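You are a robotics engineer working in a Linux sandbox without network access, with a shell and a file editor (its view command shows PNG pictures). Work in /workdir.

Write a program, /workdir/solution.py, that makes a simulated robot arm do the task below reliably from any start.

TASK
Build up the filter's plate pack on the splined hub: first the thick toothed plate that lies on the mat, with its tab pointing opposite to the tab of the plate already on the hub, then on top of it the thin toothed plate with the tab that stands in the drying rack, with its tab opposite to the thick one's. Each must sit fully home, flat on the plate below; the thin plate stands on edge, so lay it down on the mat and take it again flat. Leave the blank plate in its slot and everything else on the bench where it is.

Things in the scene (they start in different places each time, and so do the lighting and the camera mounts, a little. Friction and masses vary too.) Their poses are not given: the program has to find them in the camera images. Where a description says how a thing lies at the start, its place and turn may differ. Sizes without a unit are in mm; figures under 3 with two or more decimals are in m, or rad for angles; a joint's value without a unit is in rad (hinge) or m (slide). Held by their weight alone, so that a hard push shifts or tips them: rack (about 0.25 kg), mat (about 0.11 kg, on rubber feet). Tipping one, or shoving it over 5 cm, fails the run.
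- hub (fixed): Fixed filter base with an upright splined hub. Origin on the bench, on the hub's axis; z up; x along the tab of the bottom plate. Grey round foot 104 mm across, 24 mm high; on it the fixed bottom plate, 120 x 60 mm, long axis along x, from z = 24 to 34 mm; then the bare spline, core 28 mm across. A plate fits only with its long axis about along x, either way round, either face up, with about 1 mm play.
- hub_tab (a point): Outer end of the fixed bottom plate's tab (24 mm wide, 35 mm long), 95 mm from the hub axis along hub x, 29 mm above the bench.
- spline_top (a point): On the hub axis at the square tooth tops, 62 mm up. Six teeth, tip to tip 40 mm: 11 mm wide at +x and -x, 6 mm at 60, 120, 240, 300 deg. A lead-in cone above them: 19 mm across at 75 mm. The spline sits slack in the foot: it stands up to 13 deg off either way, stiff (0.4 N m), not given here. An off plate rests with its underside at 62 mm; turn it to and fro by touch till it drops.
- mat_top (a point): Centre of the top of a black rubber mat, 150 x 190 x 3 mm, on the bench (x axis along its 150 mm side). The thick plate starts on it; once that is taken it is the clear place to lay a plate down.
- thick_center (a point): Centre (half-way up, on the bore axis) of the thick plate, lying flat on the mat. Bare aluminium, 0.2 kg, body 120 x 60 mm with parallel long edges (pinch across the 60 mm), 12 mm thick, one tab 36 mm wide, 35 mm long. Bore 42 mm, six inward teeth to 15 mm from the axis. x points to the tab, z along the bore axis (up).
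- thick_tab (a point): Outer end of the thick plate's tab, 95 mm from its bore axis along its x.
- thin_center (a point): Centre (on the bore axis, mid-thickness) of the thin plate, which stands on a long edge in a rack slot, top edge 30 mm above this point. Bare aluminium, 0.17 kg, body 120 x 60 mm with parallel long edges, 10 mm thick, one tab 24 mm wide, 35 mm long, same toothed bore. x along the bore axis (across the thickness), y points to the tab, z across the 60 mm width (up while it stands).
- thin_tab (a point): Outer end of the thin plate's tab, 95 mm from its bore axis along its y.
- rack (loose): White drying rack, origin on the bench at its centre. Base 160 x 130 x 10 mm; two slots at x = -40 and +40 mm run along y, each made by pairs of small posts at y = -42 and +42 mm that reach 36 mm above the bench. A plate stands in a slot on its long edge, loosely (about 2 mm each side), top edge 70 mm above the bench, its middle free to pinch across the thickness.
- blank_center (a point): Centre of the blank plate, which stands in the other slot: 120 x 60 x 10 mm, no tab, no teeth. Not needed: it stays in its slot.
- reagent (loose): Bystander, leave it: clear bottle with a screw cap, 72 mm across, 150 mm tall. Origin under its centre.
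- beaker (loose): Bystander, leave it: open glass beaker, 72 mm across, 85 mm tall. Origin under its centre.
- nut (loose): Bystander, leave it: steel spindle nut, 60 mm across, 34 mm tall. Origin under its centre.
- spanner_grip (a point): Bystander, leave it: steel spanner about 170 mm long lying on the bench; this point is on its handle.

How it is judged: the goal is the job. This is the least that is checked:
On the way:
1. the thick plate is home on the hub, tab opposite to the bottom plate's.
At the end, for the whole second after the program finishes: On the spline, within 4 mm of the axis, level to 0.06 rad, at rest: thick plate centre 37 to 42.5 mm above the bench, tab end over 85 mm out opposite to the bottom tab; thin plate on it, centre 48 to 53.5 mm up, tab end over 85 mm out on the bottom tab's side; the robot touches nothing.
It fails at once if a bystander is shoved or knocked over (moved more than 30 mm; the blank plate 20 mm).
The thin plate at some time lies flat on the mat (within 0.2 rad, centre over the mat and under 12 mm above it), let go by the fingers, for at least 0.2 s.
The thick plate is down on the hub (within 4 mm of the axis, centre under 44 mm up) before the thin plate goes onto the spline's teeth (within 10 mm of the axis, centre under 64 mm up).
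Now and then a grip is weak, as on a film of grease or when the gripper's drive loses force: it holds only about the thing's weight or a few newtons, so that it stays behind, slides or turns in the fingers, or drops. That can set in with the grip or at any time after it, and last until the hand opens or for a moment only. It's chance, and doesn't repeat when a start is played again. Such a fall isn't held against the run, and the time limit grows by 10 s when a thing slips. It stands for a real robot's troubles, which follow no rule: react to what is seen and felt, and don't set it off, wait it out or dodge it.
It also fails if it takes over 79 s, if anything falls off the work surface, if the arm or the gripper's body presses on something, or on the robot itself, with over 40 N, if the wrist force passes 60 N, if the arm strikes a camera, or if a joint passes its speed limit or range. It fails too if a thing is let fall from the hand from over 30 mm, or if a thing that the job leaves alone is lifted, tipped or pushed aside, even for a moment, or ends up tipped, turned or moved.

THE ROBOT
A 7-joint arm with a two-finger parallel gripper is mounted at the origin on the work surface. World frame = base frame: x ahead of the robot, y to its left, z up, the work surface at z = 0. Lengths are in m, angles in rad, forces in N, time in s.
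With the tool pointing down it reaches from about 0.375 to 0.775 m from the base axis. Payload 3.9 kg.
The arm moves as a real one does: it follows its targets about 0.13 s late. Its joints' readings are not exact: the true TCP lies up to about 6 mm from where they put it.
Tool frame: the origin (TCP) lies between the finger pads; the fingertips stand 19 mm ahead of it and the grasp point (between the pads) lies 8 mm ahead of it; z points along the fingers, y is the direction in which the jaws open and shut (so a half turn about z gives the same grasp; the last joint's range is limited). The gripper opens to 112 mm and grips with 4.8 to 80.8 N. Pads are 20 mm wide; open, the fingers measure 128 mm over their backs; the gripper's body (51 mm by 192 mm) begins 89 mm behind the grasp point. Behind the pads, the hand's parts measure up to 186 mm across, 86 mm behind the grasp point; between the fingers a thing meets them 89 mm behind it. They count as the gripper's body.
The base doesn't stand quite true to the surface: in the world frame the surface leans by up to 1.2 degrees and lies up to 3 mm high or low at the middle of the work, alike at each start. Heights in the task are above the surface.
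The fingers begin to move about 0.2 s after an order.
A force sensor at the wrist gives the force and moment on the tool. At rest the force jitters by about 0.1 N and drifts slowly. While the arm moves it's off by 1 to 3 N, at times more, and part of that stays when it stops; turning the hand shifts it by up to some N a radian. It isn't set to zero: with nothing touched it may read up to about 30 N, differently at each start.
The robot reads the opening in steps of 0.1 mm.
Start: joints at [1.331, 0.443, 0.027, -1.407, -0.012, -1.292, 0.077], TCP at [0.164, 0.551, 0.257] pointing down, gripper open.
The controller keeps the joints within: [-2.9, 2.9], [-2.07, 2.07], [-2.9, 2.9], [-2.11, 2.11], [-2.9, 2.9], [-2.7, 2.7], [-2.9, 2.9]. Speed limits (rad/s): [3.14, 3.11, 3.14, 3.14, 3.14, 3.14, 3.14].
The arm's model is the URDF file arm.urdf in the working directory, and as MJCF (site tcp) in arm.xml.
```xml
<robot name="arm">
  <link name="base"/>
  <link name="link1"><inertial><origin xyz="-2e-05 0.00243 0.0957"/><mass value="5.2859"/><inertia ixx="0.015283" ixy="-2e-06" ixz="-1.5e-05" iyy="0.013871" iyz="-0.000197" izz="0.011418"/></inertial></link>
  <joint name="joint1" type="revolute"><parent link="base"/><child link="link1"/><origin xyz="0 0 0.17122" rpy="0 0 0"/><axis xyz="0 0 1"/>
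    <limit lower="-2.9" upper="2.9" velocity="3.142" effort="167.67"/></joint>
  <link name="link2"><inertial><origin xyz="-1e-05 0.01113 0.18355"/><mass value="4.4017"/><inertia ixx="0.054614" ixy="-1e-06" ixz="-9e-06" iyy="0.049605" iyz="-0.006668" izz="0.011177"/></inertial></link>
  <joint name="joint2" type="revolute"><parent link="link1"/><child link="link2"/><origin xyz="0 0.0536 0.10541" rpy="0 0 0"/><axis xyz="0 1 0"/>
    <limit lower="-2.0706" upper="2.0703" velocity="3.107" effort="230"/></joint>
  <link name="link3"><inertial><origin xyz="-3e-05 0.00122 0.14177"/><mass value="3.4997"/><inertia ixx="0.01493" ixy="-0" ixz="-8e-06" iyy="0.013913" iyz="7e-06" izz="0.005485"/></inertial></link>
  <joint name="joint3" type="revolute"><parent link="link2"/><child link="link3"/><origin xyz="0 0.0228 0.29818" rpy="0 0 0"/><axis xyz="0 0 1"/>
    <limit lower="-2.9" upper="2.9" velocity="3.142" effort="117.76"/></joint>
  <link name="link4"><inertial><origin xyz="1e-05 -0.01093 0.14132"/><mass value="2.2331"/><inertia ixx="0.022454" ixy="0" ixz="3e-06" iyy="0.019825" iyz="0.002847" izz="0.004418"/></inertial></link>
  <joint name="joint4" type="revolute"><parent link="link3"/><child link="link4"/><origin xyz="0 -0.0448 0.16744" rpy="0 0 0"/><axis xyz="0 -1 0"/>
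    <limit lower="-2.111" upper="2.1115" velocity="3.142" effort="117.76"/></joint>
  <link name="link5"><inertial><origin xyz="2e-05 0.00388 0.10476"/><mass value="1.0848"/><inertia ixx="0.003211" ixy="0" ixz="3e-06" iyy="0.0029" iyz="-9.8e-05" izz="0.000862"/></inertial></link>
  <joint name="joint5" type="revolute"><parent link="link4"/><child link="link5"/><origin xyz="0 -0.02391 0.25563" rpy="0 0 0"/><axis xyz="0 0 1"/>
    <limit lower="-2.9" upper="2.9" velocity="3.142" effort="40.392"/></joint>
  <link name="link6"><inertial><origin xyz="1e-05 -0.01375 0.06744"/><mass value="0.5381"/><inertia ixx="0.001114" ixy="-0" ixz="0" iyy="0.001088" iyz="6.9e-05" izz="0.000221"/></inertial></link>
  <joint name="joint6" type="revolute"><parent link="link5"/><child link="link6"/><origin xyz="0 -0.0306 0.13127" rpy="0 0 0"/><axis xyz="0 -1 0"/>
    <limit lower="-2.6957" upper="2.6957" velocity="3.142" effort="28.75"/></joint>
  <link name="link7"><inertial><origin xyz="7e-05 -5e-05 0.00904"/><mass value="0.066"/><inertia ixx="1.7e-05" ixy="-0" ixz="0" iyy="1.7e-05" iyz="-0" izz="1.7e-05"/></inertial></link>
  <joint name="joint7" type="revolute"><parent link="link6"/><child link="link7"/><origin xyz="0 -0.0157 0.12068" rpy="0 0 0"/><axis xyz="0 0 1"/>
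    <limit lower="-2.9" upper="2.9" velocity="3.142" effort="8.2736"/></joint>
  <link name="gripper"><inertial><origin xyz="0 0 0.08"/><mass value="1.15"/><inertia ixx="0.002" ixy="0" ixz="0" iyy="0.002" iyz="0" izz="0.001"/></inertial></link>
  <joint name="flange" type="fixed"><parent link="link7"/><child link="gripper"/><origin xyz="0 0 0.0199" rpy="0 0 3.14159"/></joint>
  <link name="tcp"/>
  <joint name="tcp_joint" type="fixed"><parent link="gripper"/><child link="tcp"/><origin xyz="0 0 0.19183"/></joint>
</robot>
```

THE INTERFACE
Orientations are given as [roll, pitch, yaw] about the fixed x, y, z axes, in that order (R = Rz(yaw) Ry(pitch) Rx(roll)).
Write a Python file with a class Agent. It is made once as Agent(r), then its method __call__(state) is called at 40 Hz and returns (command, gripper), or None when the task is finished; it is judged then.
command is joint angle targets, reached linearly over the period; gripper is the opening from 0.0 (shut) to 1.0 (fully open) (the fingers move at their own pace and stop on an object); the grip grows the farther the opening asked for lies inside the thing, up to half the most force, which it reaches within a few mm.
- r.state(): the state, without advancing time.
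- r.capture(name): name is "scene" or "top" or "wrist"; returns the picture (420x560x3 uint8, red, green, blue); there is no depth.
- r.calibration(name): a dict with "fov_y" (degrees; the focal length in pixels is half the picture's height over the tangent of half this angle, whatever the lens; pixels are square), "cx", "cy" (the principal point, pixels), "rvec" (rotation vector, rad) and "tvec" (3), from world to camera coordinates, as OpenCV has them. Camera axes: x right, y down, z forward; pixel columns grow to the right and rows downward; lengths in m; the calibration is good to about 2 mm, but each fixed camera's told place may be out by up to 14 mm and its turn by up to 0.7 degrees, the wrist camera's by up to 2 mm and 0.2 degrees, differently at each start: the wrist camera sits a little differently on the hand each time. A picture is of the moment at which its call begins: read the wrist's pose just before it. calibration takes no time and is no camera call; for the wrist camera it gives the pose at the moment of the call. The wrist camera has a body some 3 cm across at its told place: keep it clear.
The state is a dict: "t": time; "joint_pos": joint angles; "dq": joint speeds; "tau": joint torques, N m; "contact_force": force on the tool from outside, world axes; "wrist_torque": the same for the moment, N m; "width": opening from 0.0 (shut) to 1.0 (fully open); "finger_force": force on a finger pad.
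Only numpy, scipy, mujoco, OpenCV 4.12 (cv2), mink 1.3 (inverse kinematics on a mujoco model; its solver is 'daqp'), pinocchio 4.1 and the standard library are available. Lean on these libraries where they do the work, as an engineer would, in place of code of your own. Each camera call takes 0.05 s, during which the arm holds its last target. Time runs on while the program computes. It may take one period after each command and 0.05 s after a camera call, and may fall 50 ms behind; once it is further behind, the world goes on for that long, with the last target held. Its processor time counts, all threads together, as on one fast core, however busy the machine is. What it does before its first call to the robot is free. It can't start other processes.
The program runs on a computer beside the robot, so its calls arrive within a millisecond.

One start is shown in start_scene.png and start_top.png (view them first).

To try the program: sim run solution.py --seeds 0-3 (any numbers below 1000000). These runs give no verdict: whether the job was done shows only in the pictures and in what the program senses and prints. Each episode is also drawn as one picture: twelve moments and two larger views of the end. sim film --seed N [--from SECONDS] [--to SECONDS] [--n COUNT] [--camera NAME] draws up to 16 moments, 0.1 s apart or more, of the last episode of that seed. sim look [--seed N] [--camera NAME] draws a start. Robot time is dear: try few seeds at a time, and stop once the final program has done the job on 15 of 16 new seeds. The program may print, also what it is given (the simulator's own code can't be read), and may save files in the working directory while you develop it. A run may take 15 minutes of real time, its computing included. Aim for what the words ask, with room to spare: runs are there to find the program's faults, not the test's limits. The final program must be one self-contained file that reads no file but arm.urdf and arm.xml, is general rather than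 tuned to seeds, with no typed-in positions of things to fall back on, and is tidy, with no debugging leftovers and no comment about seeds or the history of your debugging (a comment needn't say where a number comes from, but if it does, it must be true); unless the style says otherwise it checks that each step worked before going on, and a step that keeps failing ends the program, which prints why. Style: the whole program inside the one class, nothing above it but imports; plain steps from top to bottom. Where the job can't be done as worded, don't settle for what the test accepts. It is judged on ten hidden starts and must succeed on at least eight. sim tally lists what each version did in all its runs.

```bash
cd /workdir; ls -la; cat arm.xml; sim --help; nproc
```

View /workdir/start_scene.png

View /workdir/start_top.png

```text
total 580
drwxr-xr-x  3 agent agent   4096 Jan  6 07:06 .
drwxr-xr-x 23 root  root    4096 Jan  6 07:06 ..
-rw-r--r--  1 agent agent   3468 Jan  1  1970 arm.urdf
-rw-r--r--  1 agent agent   2406 Jan  1  1970 arm.xml
drwxr-xr-x  2 agent agent   4096 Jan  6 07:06 pics
-rw-r--r--  1 agent agent 283781 Jan  1  1970 start_scene.png
-rw-r--r--  1 agent agent 283386 Jan  1  1970 start_top.png
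<mujoco model="arm">
  <compiler angle="radian" eulerseq="XYZ"/>
  <worldbody>
    <body name="link1" pos="0 0 0.17122" euler="0 0 0">
      <joint name="joint1" axis="0 0 1" range="-2.9 2.9" armature="4.43"/>
      <inertial pos="-2e-05 0.00243 0.0957" mass="5.2859" fullinertia="0.015283 0.013871 0.011418 -2e-06 -1.5e-05 -0.000197"/>
      <body name="link2" pos="0 0.0536 0.10541" euler="0 0 0">
        <joint name="joint2" axis="0 1 0" range="-2.0706 2.0703" armature="7.36"/>
        <inertial pos="-1e-05 0.01113 0.18355" mass="4.4017" fullinertia="0.054614 0.049605 0.011177 -1e-06 -9e-06 -0.006668"/>
        <body name="link3" pos="0 0.0228 0.29818" euler="0 0 0">
          <joint name="joint3" axis="0 0 1" range="-2.9 2.9" armature="2.54"/>
          <inertial pos="-3e-05 0.00122 0.14177" mass="3.4997" fullinertia="0.01493 0.013913 0.005485 -0 -8e-06 7e-06"/>
          <body name="link4" pos="0 -0.0448 0.16744" euler="0 0 0">
            <joint name="joint4" axis="0 -1 0" range="-2.111 2.1115" armature="1.55"/>
            <inertial pos="1e-05 -0.01093 0.14132" mass="2.2331" fullinertia="0.022454 0.019825 0.004418 0 3e-06 0.002847"/>
            <body name="link5" pos="0 -0.02391 0.25563" euler="0 0 0">
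              <joint name="joint5" axis="0 0 1" range="-2.9 2.9" armature="0.265"/>
              <inertial pos="2e-05 0.00388 0.10476" mass="1.0848" fullinertia="0.003211 0.0029 0.000862 0 3e-06 -9.8e-05"/>
              <body name="link6" pos="0 -0.0306 0.13127" euler="0 0 0">
                <joint name="joint6" axis="0 -1 0" range="-2.6957 2.6957" armature="0.163"/>
                <inertial pos="1e-05 -0.01375 0.06744" mass="0.5381" fullinertia="0.001114 0.001088 0.000221 -0 0 6.9e-05"/>
                <body name="link7" pos="0 -0.0157 0.12068" euler="0 0 0">
                  <joint name="joint7" axis="0 0 1" range="-2.9 2.9" armature="0.0205"/>
                  <inertial pos="7e-05 -5e-05 0.00904" mass="0.066" fullinertia="1.7e-05 1.7e-05 1.7e-05 -0 0 -0"/>
                  <body name="gripper" pos="0 0 0.0199" euler="0 0 3.14159">
                    <inertial pos="0 0 0.080" mass="1.15" diaginertia="0.002 0.002 0.001"/>
                    <site name="tcp" pos="0 0 0.19183"/>
                  </body>
                </body>
              </body>
            </body>
          </body>
        </body>
      </body>
    </body>
  </worldbody>
</mujoco>usage: sim [-h] {run,look,film,tally} ...

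positional arguments:
  {run,look,film,tally}

options:
  -h, --help            show this help message and exit
4
```

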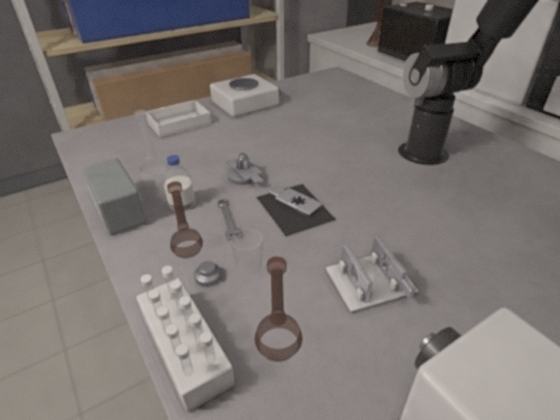

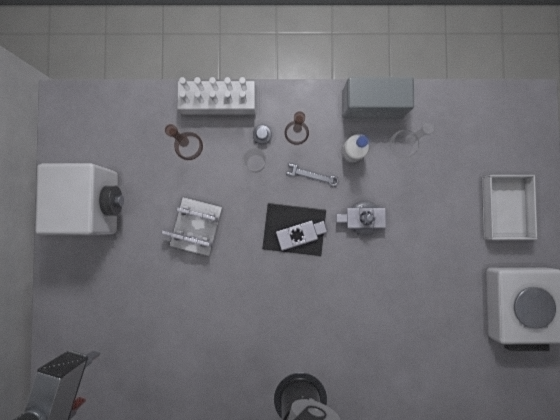

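```bash
cd /workdir; sim run -h; sim look -h; sim film -h; sim tally; for s in 1 2 3 4 5 6; do sim look --seed $s --camera top; done; sim look --seed 1 --camera wrist; ls pics; python -c "import matplotlib" ; python -V
```

```text
usage: sim run [-h] [--seeds SEEDS] [--film] program

positional arguments:
  program

options:
  -h, --help     show this help message and exit
  --seeds SEEDS
  --film
usage: sim look [-h] [--seed SEED] [--camera CAMERA]

options:
  -h, --help       show this help message and exit
  --seed SEED
  --camera CAMERA
usage: sim film [-h] [--seed SEED] [--from START] [--to STOP] [--n N]
                [--camera CAMERA]

options:
  -h, --help       show this help message and exit
  --seed SEED
  --from START
  --to STOP
  --n N
  --camera CAMERA
no runs yet
picture: /workdir/pics/look_1.png
picture: /workdir/pics/look_2.png
picture: /workdir/pics/look_3.png
picture: /workdir/pics/look_4.png
picture: /workdir/pics/look_5.png
picture: /workdir/pics/look_6.png
picture: /workdir/pics/look_7.png
look_1.png
look_2.png
look_3.png
look_4.png
look_5.png
look_6.png
look_7.png
Python 3.13.15
Traceback (most recent call last):
  File "<string>", line 1, in <module>
    import matplotlib
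ModuleNotFoundError: No module named 'matplotlib'
```

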